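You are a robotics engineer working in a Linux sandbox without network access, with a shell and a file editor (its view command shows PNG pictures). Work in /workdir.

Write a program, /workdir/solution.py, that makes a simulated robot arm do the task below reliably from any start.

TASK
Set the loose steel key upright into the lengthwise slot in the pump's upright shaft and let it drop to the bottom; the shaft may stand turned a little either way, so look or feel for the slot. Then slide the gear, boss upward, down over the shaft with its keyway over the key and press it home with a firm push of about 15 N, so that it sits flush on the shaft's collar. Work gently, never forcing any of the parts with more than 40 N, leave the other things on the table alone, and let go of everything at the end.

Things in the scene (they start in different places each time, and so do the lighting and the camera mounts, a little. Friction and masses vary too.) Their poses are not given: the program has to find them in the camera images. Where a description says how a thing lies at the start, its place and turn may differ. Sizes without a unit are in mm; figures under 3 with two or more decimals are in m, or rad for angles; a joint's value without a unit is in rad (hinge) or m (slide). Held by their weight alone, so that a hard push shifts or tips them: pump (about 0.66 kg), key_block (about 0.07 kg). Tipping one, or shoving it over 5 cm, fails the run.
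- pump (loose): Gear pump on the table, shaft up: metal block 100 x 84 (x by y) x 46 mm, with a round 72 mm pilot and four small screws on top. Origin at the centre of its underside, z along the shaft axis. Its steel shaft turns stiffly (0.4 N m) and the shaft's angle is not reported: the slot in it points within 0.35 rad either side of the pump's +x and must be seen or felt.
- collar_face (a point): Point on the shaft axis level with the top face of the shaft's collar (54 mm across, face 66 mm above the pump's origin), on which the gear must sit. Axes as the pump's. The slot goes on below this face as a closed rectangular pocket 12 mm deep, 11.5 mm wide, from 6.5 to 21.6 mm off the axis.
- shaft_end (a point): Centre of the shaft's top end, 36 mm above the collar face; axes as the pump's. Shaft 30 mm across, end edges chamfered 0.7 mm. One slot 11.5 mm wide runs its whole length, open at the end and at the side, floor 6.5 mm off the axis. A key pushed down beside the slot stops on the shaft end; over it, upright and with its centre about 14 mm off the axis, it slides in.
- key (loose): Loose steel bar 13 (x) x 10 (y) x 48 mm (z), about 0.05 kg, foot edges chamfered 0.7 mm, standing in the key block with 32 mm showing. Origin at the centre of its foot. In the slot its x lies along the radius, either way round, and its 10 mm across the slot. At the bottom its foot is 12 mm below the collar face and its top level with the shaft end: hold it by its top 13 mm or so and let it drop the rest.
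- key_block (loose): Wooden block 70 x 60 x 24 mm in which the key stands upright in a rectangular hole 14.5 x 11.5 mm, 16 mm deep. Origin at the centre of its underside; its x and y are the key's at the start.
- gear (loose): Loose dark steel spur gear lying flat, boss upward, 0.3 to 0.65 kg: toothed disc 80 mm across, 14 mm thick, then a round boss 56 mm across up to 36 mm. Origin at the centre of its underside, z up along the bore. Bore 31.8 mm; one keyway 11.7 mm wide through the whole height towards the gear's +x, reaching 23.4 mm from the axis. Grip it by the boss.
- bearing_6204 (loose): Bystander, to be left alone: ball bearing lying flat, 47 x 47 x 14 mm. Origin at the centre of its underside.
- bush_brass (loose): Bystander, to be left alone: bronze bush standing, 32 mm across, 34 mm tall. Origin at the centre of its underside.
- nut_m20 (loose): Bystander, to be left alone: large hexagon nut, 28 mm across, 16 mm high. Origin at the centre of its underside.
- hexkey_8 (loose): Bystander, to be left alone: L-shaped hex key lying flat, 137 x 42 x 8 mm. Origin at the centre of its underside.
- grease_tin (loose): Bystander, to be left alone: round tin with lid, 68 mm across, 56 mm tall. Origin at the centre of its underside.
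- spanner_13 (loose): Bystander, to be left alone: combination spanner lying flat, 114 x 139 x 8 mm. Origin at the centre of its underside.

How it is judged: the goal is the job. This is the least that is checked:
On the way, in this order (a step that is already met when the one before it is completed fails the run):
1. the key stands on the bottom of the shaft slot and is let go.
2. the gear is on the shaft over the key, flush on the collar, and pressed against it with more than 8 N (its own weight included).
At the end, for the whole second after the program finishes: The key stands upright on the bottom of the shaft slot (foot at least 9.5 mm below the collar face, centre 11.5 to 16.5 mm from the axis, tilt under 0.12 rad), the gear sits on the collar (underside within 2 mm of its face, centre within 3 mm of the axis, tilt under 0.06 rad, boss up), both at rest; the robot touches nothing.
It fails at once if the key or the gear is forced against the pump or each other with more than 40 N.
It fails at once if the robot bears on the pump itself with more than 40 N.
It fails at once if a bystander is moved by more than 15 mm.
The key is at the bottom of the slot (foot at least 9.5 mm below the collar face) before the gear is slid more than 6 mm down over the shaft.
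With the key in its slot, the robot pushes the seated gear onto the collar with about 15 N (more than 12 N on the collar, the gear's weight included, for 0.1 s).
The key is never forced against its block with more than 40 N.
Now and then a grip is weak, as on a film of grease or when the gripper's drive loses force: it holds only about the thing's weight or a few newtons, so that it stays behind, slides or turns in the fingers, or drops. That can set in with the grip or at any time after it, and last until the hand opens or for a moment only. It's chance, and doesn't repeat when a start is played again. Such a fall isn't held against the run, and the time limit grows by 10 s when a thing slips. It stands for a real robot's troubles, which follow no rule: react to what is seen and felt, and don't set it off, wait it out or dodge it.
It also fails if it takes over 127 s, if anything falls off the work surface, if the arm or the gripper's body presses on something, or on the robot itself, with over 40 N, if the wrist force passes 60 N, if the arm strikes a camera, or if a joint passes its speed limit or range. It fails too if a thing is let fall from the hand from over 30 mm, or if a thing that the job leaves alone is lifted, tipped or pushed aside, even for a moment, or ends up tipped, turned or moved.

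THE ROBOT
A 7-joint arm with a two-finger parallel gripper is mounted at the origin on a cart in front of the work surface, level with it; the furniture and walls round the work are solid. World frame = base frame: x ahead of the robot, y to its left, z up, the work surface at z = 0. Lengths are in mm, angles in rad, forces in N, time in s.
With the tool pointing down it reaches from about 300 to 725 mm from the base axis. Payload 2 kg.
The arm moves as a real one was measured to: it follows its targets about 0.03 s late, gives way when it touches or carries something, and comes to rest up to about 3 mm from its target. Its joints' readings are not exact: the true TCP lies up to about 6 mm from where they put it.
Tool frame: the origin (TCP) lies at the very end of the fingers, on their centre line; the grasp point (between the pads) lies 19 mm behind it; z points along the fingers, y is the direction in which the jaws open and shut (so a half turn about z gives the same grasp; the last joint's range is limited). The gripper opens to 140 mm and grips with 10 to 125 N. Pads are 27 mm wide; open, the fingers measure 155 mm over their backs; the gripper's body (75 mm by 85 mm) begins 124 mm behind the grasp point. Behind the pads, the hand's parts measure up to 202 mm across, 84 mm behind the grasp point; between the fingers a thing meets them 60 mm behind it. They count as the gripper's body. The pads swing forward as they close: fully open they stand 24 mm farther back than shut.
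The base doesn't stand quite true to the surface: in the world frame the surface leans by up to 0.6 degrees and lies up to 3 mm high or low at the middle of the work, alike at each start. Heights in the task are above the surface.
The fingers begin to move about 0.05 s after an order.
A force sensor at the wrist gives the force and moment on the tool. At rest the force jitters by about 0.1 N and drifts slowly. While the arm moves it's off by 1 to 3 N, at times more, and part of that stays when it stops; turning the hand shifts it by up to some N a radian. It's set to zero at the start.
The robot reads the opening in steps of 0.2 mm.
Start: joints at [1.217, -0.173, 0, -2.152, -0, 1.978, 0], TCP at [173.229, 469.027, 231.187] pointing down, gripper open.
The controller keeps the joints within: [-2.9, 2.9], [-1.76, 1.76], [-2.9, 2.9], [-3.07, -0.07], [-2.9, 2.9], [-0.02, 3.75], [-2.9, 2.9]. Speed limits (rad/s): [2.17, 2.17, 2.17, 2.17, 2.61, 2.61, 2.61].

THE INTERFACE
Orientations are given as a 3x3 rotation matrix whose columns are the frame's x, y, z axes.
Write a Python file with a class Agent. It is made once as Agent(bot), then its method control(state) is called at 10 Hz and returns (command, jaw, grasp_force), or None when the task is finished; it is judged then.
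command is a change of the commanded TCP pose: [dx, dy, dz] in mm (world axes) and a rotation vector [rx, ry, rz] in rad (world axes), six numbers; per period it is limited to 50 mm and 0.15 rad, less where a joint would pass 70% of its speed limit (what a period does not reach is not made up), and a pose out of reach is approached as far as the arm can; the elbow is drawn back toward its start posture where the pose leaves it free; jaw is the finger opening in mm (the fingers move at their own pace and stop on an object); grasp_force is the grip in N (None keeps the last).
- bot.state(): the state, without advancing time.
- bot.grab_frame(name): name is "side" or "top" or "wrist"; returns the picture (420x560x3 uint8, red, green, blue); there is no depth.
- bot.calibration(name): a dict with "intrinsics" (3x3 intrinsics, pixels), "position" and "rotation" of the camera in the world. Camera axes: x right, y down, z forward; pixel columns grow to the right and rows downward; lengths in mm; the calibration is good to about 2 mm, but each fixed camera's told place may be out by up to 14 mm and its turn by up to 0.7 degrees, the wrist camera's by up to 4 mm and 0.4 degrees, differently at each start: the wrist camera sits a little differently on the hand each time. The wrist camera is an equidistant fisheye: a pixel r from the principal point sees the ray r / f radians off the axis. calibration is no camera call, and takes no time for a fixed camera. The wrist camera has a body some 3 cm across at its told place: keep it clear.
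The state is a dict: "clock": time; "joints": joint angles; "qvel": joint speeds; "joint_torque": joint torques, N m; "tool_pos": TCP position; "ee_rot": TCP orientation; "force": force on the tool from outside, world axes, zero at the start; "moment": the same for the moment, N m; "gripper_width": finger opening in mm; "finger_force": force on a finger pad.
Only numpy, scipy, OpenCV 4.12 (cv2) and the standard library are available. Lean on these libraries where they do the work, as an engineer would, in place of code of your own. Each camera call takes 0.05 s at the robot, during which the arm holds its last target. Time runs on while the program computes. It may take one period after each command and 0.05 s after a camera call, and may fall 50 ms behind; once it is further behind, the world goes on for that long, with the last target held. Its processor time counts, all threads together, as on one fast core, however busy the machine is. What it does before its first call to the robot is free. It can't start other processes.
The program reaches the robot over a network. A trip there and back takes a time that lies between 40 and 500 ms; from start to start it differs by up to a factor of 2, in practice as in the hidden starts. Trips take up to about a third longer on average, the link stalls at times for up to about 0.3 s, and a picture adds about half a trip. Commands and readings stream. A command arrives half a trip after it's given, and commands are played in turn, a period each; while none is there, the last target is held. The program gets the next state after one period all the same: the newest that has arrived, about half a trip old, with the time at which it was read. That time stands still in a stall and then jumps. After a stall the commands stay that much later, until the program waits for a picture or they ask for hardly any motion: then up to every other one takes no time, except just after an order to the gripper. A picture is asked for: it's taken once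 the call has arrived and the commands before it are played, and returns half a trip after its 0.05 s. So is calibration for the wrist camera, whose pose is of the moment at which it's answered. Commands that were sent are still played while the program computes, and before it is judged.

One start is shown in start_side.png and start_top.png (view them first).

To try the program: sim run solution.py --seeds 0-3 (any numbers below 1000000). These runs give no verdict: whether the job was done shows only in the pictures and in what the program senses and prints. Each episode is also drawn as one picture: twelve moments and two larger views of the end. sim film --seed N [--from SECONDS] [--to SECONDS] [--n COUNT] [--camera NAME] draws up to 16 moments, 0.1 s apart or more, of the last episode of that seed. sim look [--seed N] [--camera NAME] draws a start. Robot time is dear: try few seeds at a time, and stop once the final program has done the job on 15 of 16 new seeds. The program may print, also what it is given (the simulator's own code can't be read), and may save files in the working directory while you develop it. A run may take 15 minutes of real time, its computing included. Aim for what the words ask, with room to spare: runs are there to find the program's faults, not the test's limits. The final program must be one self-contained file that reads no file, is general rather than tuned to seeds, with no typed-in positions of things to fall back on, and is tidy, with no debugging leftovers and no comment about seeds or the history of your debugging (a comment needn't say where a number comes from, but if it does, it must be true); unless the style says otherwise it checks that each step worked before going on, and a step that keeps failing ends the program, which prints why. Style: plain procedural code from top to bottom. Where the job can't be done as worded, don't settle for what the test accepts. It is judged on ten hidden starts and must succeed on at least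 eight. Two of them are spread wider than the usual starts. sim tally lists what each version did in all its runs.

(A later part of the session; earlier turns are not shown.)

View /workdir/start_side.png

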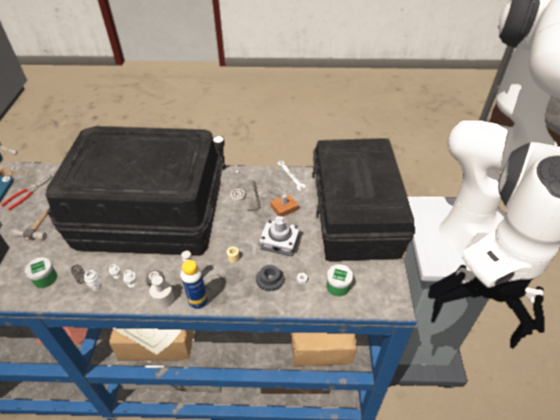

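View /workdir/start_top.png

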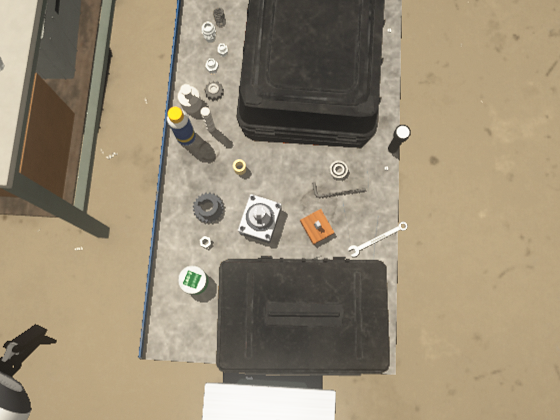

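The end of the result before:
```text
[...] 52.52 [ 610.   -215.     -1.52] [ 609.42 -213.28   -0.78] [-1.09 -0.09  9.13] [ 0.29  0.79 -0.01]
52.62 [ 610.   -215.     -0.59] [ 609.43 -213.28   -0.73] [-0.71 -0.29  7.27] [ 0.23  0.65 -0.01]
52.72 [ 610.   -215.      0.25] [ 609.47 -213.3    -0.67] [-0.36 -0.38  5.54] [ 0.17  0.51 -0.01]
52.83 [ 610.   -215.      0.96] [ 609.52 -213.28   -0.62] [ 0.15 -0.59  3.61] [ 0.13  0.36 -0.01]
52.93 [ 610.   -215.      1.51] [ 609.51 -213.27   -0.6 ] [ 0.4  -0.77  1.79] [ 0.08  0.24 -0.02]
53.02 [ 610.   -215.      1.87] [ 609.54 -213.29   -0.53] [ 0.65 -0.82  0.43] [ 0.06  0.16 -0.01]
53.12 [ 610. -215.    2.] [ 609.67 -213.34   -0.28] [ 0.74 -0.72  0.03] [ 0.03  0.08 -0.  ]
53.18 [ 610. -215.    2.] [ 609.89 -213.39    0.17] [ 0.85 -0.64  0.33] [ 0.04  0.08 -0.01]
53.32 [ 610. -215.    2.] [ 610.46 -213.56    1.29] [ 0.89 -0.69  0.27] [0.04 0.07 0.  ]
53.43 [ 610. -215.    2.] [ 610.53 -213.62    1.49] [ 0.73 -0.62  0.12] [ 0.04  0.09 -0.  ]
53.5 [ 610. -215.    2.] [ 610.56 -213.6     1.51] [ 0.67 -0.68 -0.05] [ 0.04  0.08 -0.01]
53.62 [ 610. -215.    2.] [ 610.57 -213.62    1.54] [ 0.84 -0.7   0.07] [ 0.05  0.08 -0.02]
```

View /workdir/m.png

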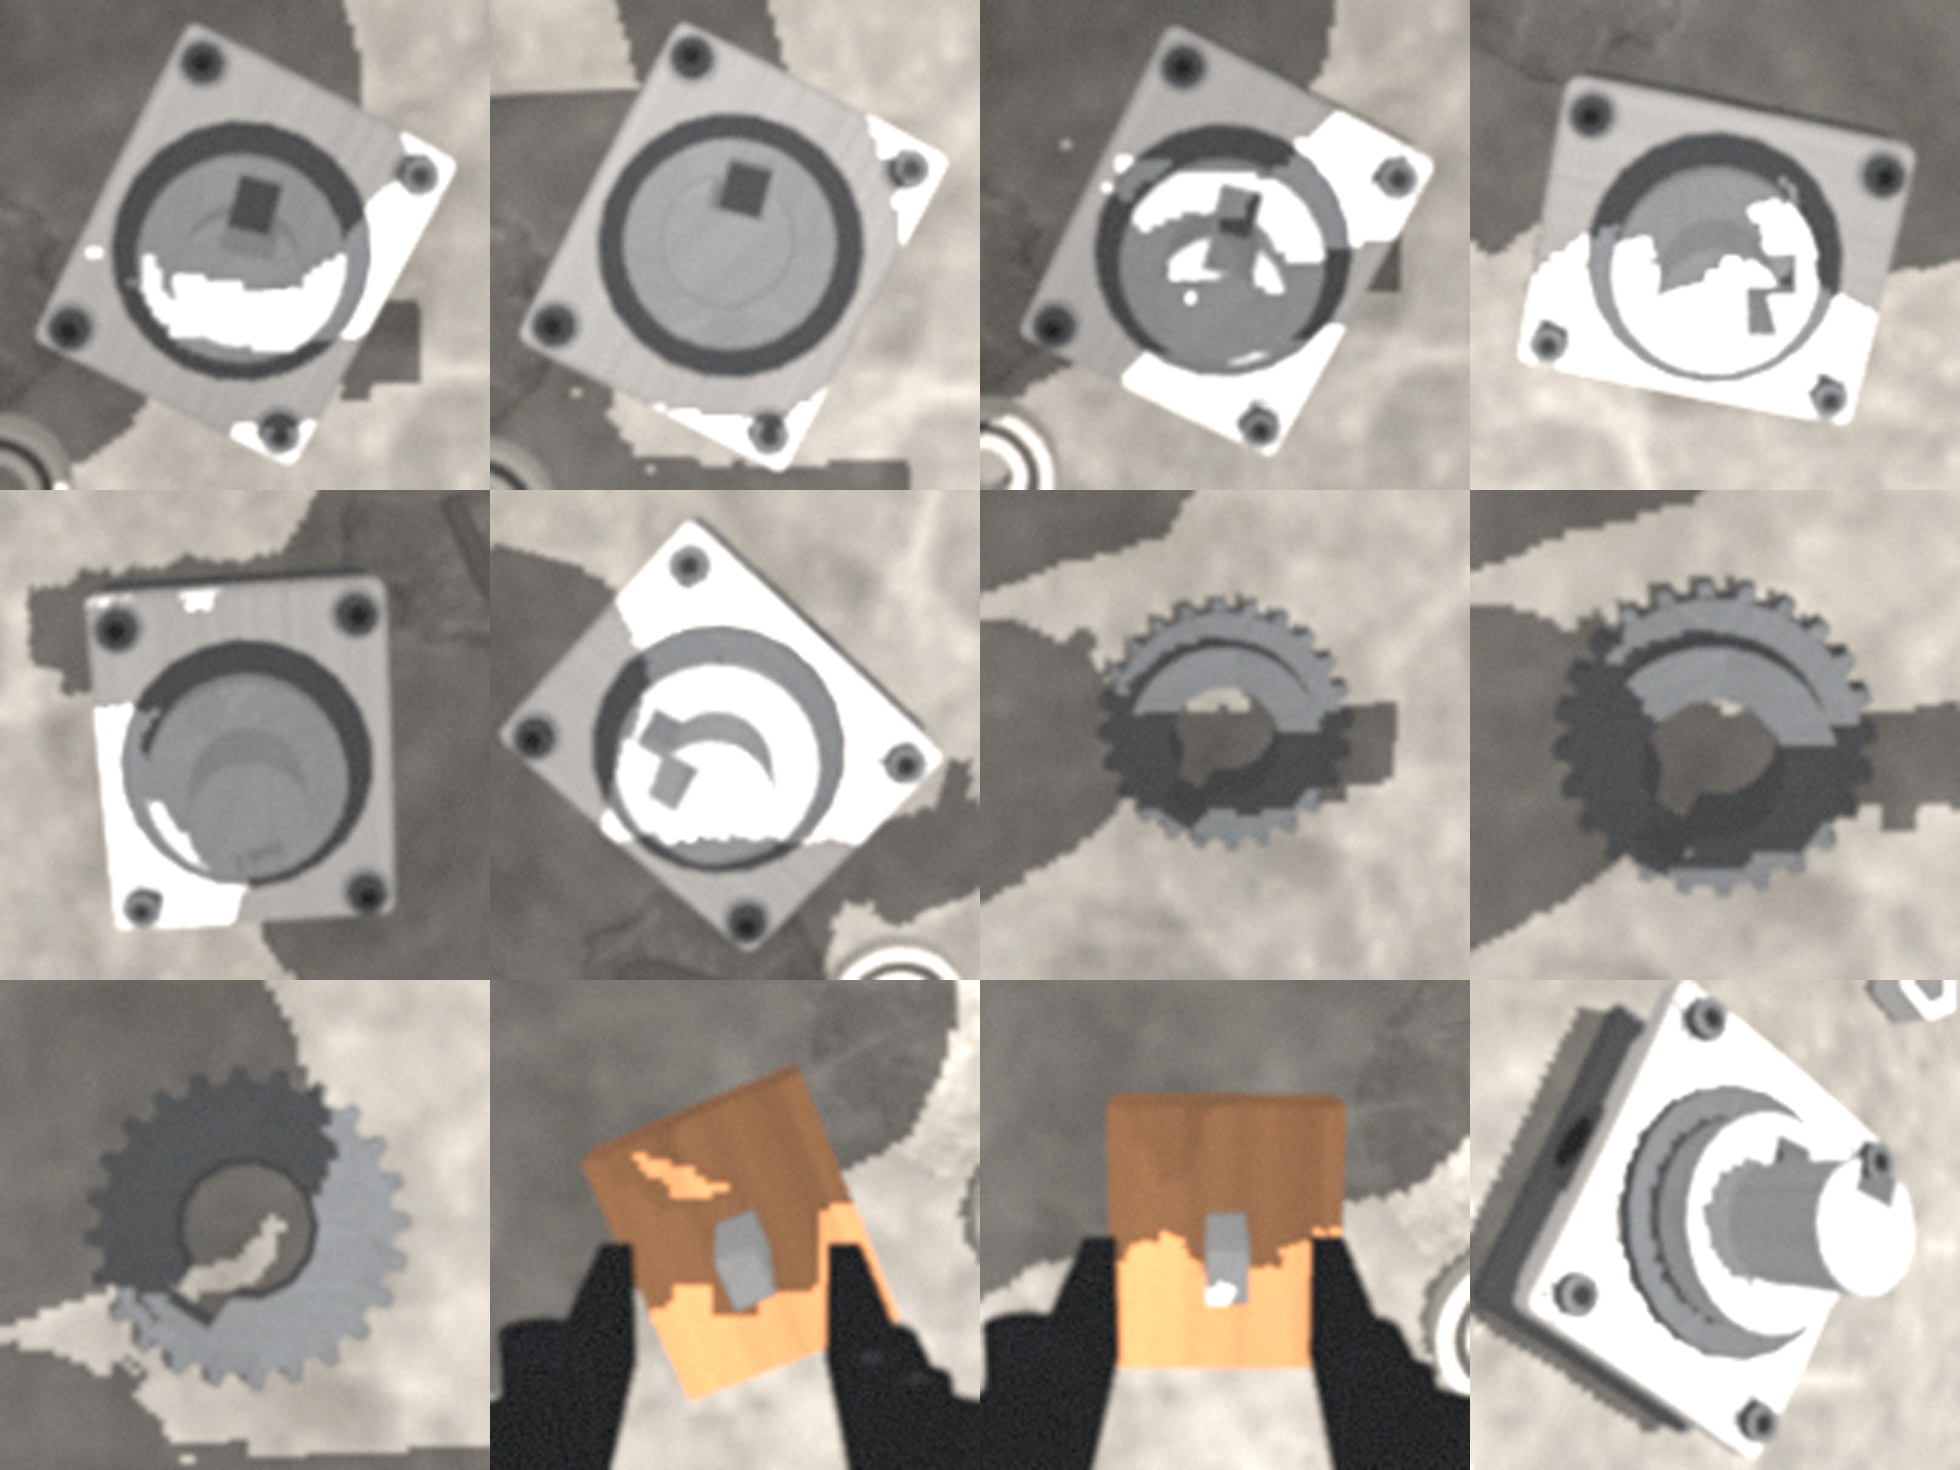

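```bash
cd /workdir; cat > v0.py <<'E'
import numpy as np,cv2,pickle
from scipy.spatial.transform import Rotation as Rot
from scipy.optimize import least_squares
np.set_printoptions(precision=3,suppress=True,linewidth=200)
P,L=pickle.load(open('d/p1.pkl','rb')); V={n:(im,k,st) for n,im,k,st in P}
def proj(K,R,p,X,k1=0):
    c=(X-p)@R; r=np.hypot(c[:,0],c[:,1])+1e-9; th=np.arctan2(r,c[:,2]); th=th*(1+k1*th*th); return c[:,:2]*(K[0,0]*th/r)[:,None]+K[:2,2]
def rect(n,c,z,h=60,s=.25):
    im,k,st=V[n]; g=np.arange(-h,h,s); X,Y=np.meshgrid(g+c[0],g+c[1])
    uv=proj(k['intrinsics'],k['rotation'],k['position'],np.c_[X.ravel(),Y.ravel(),np.full(X.size,z)]).reshape(*X.shape,2).astype('f4')
    return cv2.remap(im,uv,None,cv2.INTER_CUBIC)[:,:,::-1]
if __name__=='__main__':
    A=[rect('pump1',(592,4),46),rect('gear2',(594,202),14),rect('key1',(592,4),46),rect('pump3',(678,-168),24)]
    B=[cv2.resize(cv2.convertScaleAbs(V[n][0][y-40:y+40,x-40:x+40,::-1],alpha=2.5),None,fx=6,fy=6,interpolation=cv2.INTER_CUBIC) for n,x,y in [('gear1',150,260),('gear1',390,260),('key2',270,250),('low',270,250)]]
    cv2.imwrite('m.png',np.vstack([np.hstack(A),np.hstack(B)]))
E
python3 v0.py
```

View /workdir/m.png

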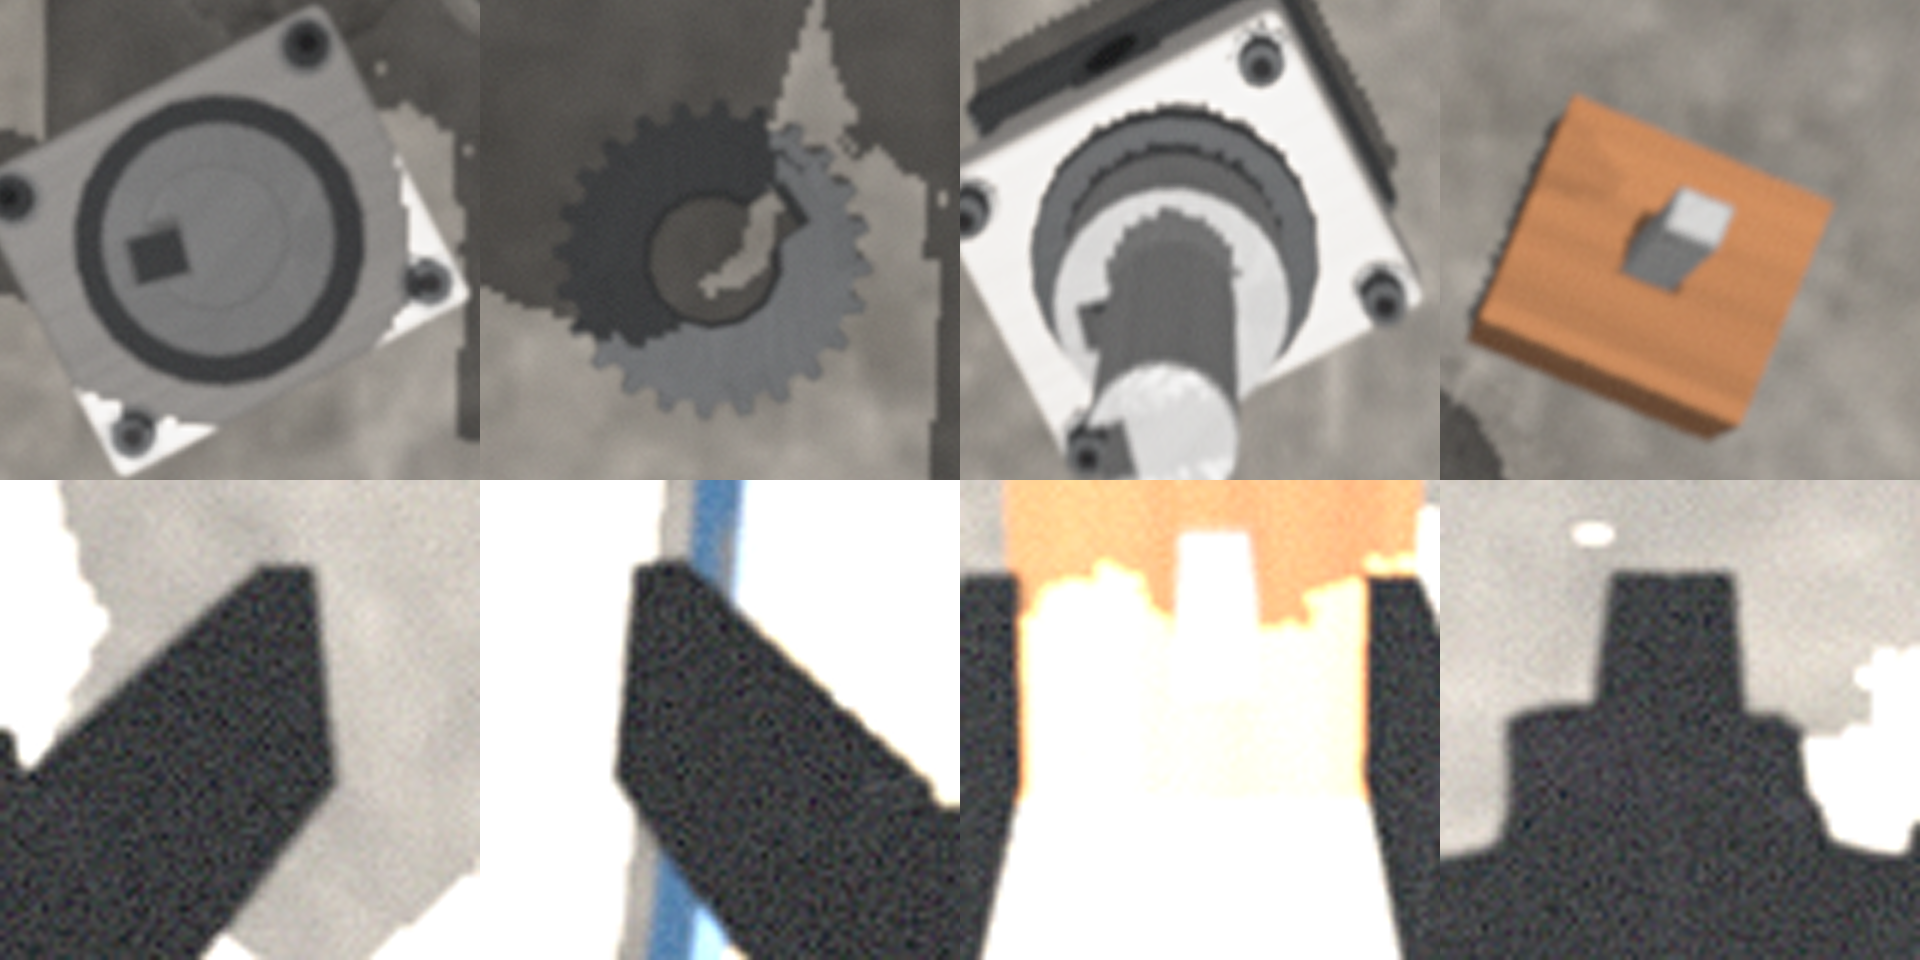

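```bash
cd /workdir; cat > v1.py <<'E'
from v0 import *
def circ(r,z,pol,n=60,c=(0,0)):
    a=np.arange(n)*2*np.pi/n; return np.c_[c[0]+r*np.cos(a),c[1]+r*np.sin(a),np.full(n,z),-np.sin(a),np.cos(a),0*a,np.full(n,pol)]
def seg(a,b,pol,n):
    a=np.array(a,float);b=np.array(b,float);t=(np.arange(n)+.5)/n
    return np.c_[a+t[:,None]*(b-a),np.tile((b-a)/np.linalg.norm(b-a),(n,1)),np.full(n,pol)]
names='x y z yaw tx ty cx cy cz rx ry rz f k1 zp rp rc sx sy sz sr hx hy'.split()
x0=np.array([586,4,0,-.47,0,0,0,0,0,0,0,0,1,0,52,36,27,41,33,50,6,50,42.])
def model(x):
    d=dict(zip(names,x)); hx,hy=d['hx'],d['hy']
    M=[circ(d['rp'],d['zp'],1),circ(d['rc'],66,-1)]
    M+=[circ(d['sr'],d['sz'],1,12,(i*d['sx'],j*d['sy'])) for i in(-1,1) for j in (-1,1)]
    M+=[seg((hx,-36,46),(hx,36,46),-1,20),seg((44,hy,46),(-44,hy,46),-1,20),seg((-hx,36,46),(-hx,-36,46),-1,20),seg((-44,-hy,46),(44,-hy,46),-1,20)]
    return np.vstack(M)
def cam(x,n):
    im,k,st=V[n]; R=st['ee_rot']; K=k['intrinsics'].copy();K[0,0]*=x[12]
    return K,R@Rot.from_rotvec(x[9:12]).as_matrix()@R.T@k['rotation'],k['position']+R@x[6:9]
def pr(x,n):
    M=model(x); R=Rot.from_rotvec([x[4],x[5],0]).as_matrix()@Rot.from_rotvec([0,0,x[3]]).as_matrix(); K,Rc,pc=cam(x,n)
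    e=R.T@(V[n][1]['position']-x0[:3]); out=np.c_[M[:,4],-M[:,3]]; near=((e[:2]-M[:,:2])*out).sum(1)>0
    M[(M[:,6]>0)&near,2]=46
    X=M[:,:3]@R.T+x[:3]; u=proj(K,Rc,pc,X,x[13]); t=proj(K,Rc,pc,X+.1*M[:,3:6]@R.T,x[13])-u; t/=np.linalg.norm(t,axis=1)[:,None]
    return u,np.c_[-t[:,1],t[:,0]],M[:,6]
def meas(g,u,nn,pol,w):
    s=np.arange(-w-1,w+1.01,.25); q=(u[:,None]+nn[:,None]*s[None,:,None]).astype('f4')
    I=cv2.remap(g,q,None,cv2.INTER_CUBIC); G=(I[:,8:]-I[:,:-8])*pol[:,None]; s=s[4:-4]
    i=G.argmax(1); ok=(i>0)&(i<len(s)-1)&(G.max(1)>10); i=np.clip(i,1,len(s)-2); r=np.arange(len(i)); a,b,c=G[r,i-1],G[r,i],G[r,i+1]
    return u+nn*(s[i]+.125*(a-c)/(a-2*b+c-1e-6))[:,None],ok
def run(N,free):
    x=x0.copy(); idx=[names.index(f) for f in free.split()]
    for w in (6,4,2,1.5,1.5):
        O={}
        for n in N:
            u,nn,pol=pr(x,n); O[n]=(nn,)+meas(V[n][0].astype('f4').mean(2),u,nn,pol,w)
        def res(y,sp=False):
            z=x.copy();z[idx]=y
            r=[((pr(z,n)[0]-q)*nn).sum(1)[ok] for n,(nn,q,ok) in O.items()]
            return r if sp else np.concatenate(r+[z[6:9]/3*.3,z[9:12]/.005*.3])
        s=least_squares(res,x[idx],loss='soft_l1',f_scale=.3,x_scale='jac'); x[idx]=s.x
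    print({k:round(float(v),4) for k,v in zip(names,x) if k in free.split()}); print([(len(r),round(np.median(abs(r)),3).item()) for r in res(s.x,True)])
    return x
if __name__=='__main__':
    N='survey pump0 pump1 pump2 pump3 pump4 pump5'.split()
    b='x y z yaw tx ty cx cy rx ry rz '
    run(N,b+'zp rp rc sx sy sz sr hx hy')
    run(N,b+'f k1 zp rp rc sx sy sz sr hx hy')
    run(N+['key0','key1','key2','gear0'],b+'f k1 zp rp rc sx sy sz sr hx hy')
    run(N+['key0','key1','key2','gear0'],b+'zp rp rc sx sy sz sr hx hy')
E
python3 v1.py
```

```text
{'x': 584.6501, 'y': 4.1327, 'z': -1.6796, 'yaw': -0.4853, 'tx': -0.0003, 'ty': 0.0034, 'cx': -3.0863, 'cy': 4.9489, 'rx': 0.0165, 'ry': 0.0038, 'rz': 0.0084, 'zp': 52.4626, 'rp': 35.4684, 'rc': 27.375, 'sx': 41.2376, 'sy': 33.0344, 'sz': 51.0414, 'sr': 5.4979, 'hx': 49.9178, 'hy': 41.9886}
[(244, 0.169), (232, 0.164), (230, 0.148), (222, 0.2), (235, 0.237), (214, 0.233), (241, 0.235)]
{'x': 584.6194, 'y': 4.1055, 'z': 4.7801, 'yaw': -0.4852, 'tx': -0.0007, 'ty': 0.0037, 'cx': -2.1368, 'cy': 4.9034, 'rx': 0.0167, 'ry': 0.0054, 'rz': 0.0083, 'f': 0.9787, 'k1': -0.0059, 'zp': 52.5938, 'rp': 35.4861, 'rc': 27.3822, 'sx': 41.2895, 'sy': 33.0717, 'sz': 51.165, 'sr': 5.4931, 'hx': 50.0214, 'hy': 42.0618}
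[(244, 0.138), (232, 0.165), (230, 0.147), (222, 0.2), (236, 0.255), (217, 0.236), (241, 0.223)]
{'x': 585.1873, 'y': 3.9518, 'z': 4.1311, 'yaw': -0.4822, 'tx': -0.0041, 'ty': -0.001, 'cx': -3.2957, 'cy': 4.7332, 'rx': 0.0154, 'ry': 0.0078, 'rz': 0.0061, 'f': 0.9942, 'k1': 0.0052, 'zp': 51.7843, 'rp': 35.0839, 'rc': 26.9325, 'sx': 40.7111, 'sy': 32.6505, 'sz': 50.6093, 'sr': 5.3698, 'hx': 49.4172, 'hy': 41.5723}
[(243, 0.204), (229, 0.227), (228, 0.323), (226, 0.311), (225, 0.255), (210, 0.215), (240, 0.37), (213, 0.263), (198, 0.251), (198, 0.304), (171, 0.712)]
{'x': 585.1703, 'y': 3.9824, 'z': 2.7611, 'yaw': -0.4824, 'tx': -0.0035, 'ty': 0.0, 'cx': -3.4653, 'cy': 4.6549, 'rx': 0.015, 'ry': 0.0074, 'rz': 0.0062, 'zp': 51.8068, 'rp': 35.0484, 'rc': 26.9101, 'sx': 40.6853, 'sy': 32.6214, 'sz': 50.6509, 'sr': 5.3666, 'hx': 49.3988, 'hy': 41.5267}
[(242, 0.215), (231, 0.229), (229, 0.338), (228, 0.317), (224, 0.27), (213, 0.241), (239, 0.389), (215, 0.228), (197, 0.235), (199, 0.298), (172, 0.702)]
```

```bash
cd /workdir; cat > v2.py <<'E'
from v1 import *
import v1
N='survey pump0 pump1 pump2 pump3 pump4 pump5'.split()
x=run(N,'x y z yaw tx ty cx cy rx ry rz f zp rp rc sx sy sz sr hx hy')
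v1.x0[:]=x
T=[]
for n in N+['key0','key1','key2','j0','low','gear0']:
    print(n,end=' ');y=run([n],'x y z yaw')
    u,nn,pol=pr(y,n); q,ok=meas(V[n][0].astype('f4').mean(2),u,nn,pol,1.5); c=u.mean(0).round()-70
    im=cv2.warpAffine(V[n][0][:,:,::-1],np.array([[4.5,0,-c[0]*4.5],[0,4.5,-c[1]*4.5]]),(630,630),flags=cv2.INTER_CUBIC)
    for a,b,o in zip(u,q,ok):
        if o: cv2.line(im,tuple(((a-c)*4.5).round().astype(int)),tuple(((a+(b-a)*8-c)*4.5).round().astype(int)),(0,0,255))
        cv2.circle(im,tuple(((a-c)*4.5).round().astype(int)),1,(0,255,0))
    T.append(im)
cv2.imwrite('m.png',np.vstack([np.hstack(T[1:4]),np.hstack(T[5:8])]))
# fingers
for n,pts in [('gear1',[(162.2,234.3),(165.5,269.3),(375.4,234.2),(372.2,269.2)]),('key2',[(239.3,225.5),(239.4,262.5),(297.4,225.5),(297.2,262.5)]),('low',[(258.4,225),(278.5,225)])]:
    K,R,p=cam(x,n); st=V[n][2]; Rt=st['ee_rot']; print(n,st['gripper_width'])
    for uv in pts:
        d=(np.array(uv)-K[:2,2])/K[0,0]; th=np.linalg.norm(d); d=Rt.T@R@np.r_[d/th*np.sin(th),np.cos(th)]; o=Rt.T@(p-st['tool_pos'])
        z={'gear1':-24,'key2':-1.5,'low':0}[n]; print(o+d*(z-o[2])/d[2])
E
python3 v2.py
```

View /workdir/m.png

```text
{'x': 584.6288, 'y': 4.0993, 'z': 4.5648, 'yaw': -0.4852, 'tx': -0.0008, 'ty': 0.0033, 'cx': -2.1879, 'cy': 4.9024, 'rx': 0.0167, 'ry': 0.0054, 'rz': 0.0083, 'f': 0.9788, 'zp': 52.5406, 'rp': 35.5076, 'rc': 27.3909, 'sx': 41.3043, 'sy': 33.0909, 'sz': 51.1042, 'sr': 5.4994, 'hx': 50.0245, 'hy': 42.0744}
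[(244, 0.139), (232, 0.173), (230, 0.152), (222, 0.201), (235, 0.228), (217, 0.221), (240, 0.225)]
survey {'x': 584.5967, 'y': 4.0295, 'z': 4.7428, 'yaw': -0.4866}
[(245, 0.148)]
pump0 {'x': 584.6043, 'y': 4.1142, 'z': 4.2932, 'yaw': -0.4844}
[(231, 0.169)]
pump1 {'x': 584.643, 'y': 4.0885, 'z': 4.4887, 'yaw': -0.4843}
[(230, 0.152)]
pump2 {'x': 584.7671, 'y': 4.0788, 'z': 4.1438, 'yaw': -0.4863}
[(223, 0.18)]
pump3 {'x': 584.6088, 'y': 4.0261, 'z': 5.0656, 'yaw': -0.4851}
[(233, 0.251)]
pump4 {'x': 584.8399, 'y': 3.9967, 'z': 5.0725, 'yaw': -0.4841}
[(222, 0.268)]
pump5 {'x': 584.6326, 'y': 4.1338, 'z': 4.6032, 'yaw': -0.4874}
[(241, 0.232)]
key0 {'x': 584.3224, 'y': 6.3019, 'z': 7.4901, 'yaw': -0.4808}
[(215, 0.169)]
key1 {'x': 584.5617, 'y': 5.8713, 'z': 7.3572, 'yaw': -0.48}
[(197, 0.22)]
key2 {'x': 584.6966, 'y': 5.4279, 'z': 8.9436, 'yaw': -0.4808}
[(203, 0.268)]
j0 {'x': 584.7206, 'y': 5.1435, 'z': 9.2272, 'yaw': -0.4817}
[(205, 0.275)]
low {'x': 584.4156, 'y': 6.7713, 'z': 8.0461, 'yaw': -0.4648}
[(145, 0.313)]
gear0 {'x': 585.5419, 'y': 1.1463, 'z': 5.7301, 'yaw': -0.4917}
[(184, 0.271)]
gear1 139.94799999999998
[-11.998  73.42  -24.   ]
[ 14.018  73.986 -24.   ]
[-10.28 -72.62 -24.  ]
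[ 15.912 -72.678 -24.   ]
key2 39.88399999999999
[-11.727  21.929  -1.5  ]
[17.374 22.965 -1.5  ]
[-11.223 -20.433  -1.5  ]
[ 17.938 -20.723  -1.5  ]
low 0.0
[-11.574   7.989   0.   ]
[-11.4   -6.72   0.  ]
```

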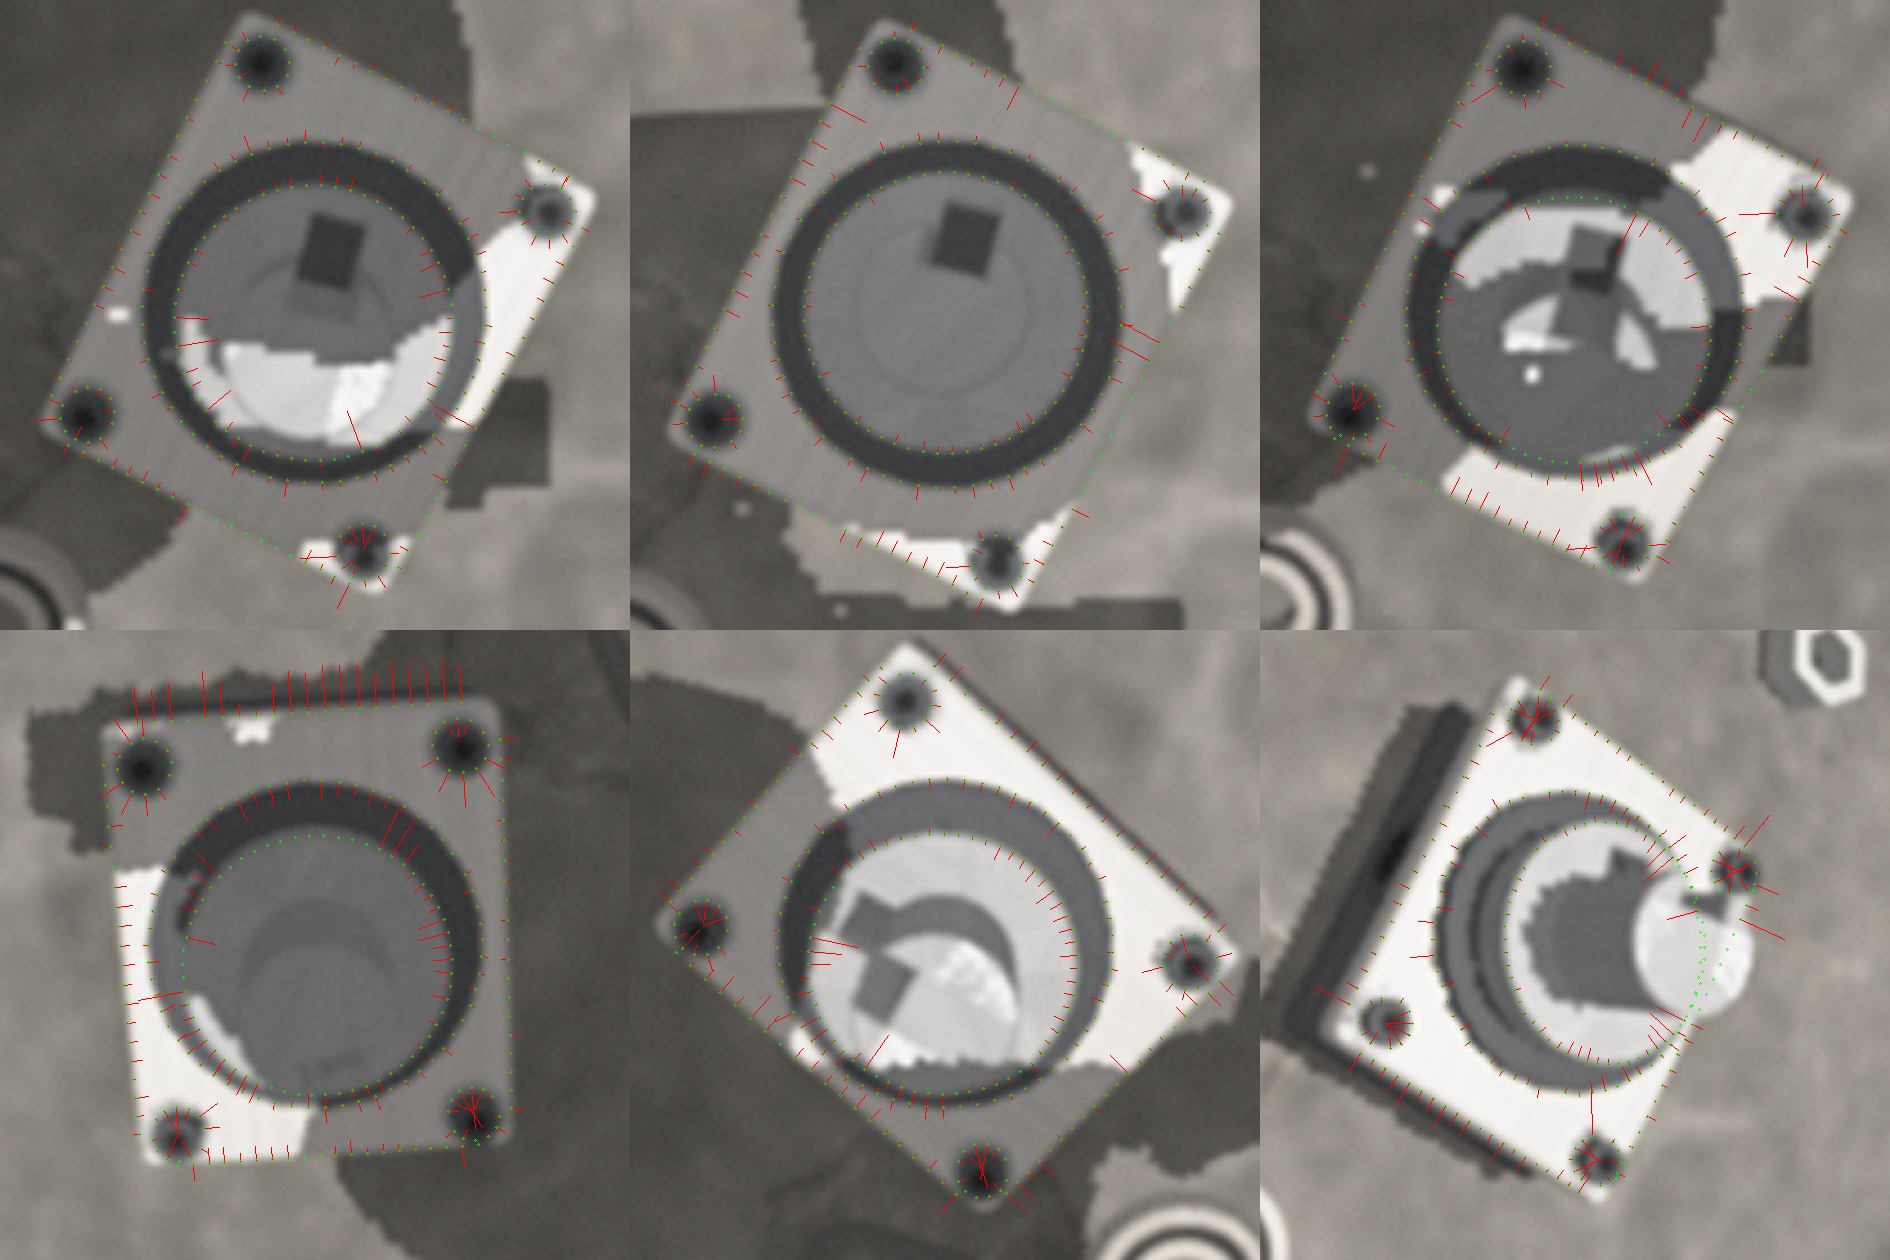

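```bash
cd /workdir; for g in 1.6 2.2; do sed "s/V\[n\]\[0\].astype('f4').mean(2)/255*(V[n][0].astype('f4').mean(2)\/255)**$g/; s/G.max(1)>10/G.max(1)>6/" v1.py > v1g.py; python3 v1g.py | sed -n 3,4p; done
cat > v3.py <<'E'
from v0 import *
im=rect('gear2',(592.5,206.6),14,50,.125)
pol=cv2.warpPolar(im,(400,1800),(400,400),400,cv2.INTER_CUBIC)
pol=cv2.convertScaleAbs(pol.transpose(1,0,2).copy(),alpha=2,beta=-60)
g=np.log(pol[:,:,2].astype(float)+60)
for r in range(270,330,5):
    F=np.fft.rfft(g[r]); k=abs(F[15:40]).argmax()+15; print(r/8,k,abs(F[k]).round(),np.degrees(-np.angle(-F[k])/k).round(2),g[r].mean().round(3))
for r in (15.9,23.4,35,40): pol[int(r*8),::6]=(0,0,255)
cv2.imwrite('m.png',np.vstack([pol,np.hstack([cv2.convertScaleAbs(im,alpha=2,beta=-60),cv2.convertScaleAbs(rect('pump1',(592.5,206.6),14,50,.125),alpha=2,beta=-60),np.zeros((800,200,3),'u1')])]))
E
python3 v3.py
```

View /workdir/m.png

```text
{'x': 584.5949, 'y': 4.0978, 'z': 5.2431, 'yaw': -0.4846, 'tx': -0.0007, 'ty': 0.0041, 'cx': -2.0369, 'cy': 4.8562, 'rx': 0.0165, 'ry': 0.0053, 'rz': 0.008, 'f': 0.9773, 'k1': -0.0025, 'zp': 52.4572, 'rp': 35.6375, 'rc': 27.2542, 'sx': 41.2482, 'sy': 33.0517, 'sz': 51.0427, 'sr': 5.6853, 'hx': 49.9057, 'hy': 41.9364}
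[(246, 0.135), (229, 0.174), (231, 0.155), (231, 0.183), (235, 0.255), (219, 0.227), (240, 0.238)]
{'x': 584.6021, 'y': 4.0795, 'z': 5.6759, 'yaw': -0.484, 'tx': -0.0008, 'ty': 0.0041, 'cx': -1.8976, 'cy': 4.7963, 'rx': 0.0163, 'ry': 0.0052, 'rz': 0.0076, 'f': 0.9757, 'k1': -0.0021, 'zp': 52.4965, 'rp': 35.7685, 'rc': 27.1446, 'sx': 41.1817, 'sy': 33.0202, 'sz': 51.0256, 'sr': 5.8604, 'hx': 49.8176, 'hy': 41.8544}
[(245, 0.145), (226, 0.185), (231, 0.155), (224, 0.206), (232, 0.271), (221, 0.223), (239, 0.238)]
33.75 15 19.0 2.48 5.154
34.375 16 22.0 -6.98 5.153
35.0 16 23.0 -7.04 5.161
35.625 24 59.0 2.06 5.188
36.25 24 99.0 2.34 5.223
36.875 24 129.0 2.48 5.257
37.5 24 147.0 2.55 5.28
38.125 24 152.0 2.63 5.297
38.75 24 143.0 2.73 5.321
39.375 24 113.0 2.83 5.356
40.0 24 68.0 2.83 5.397
40.625 24 28.0 2.75 5.431
```

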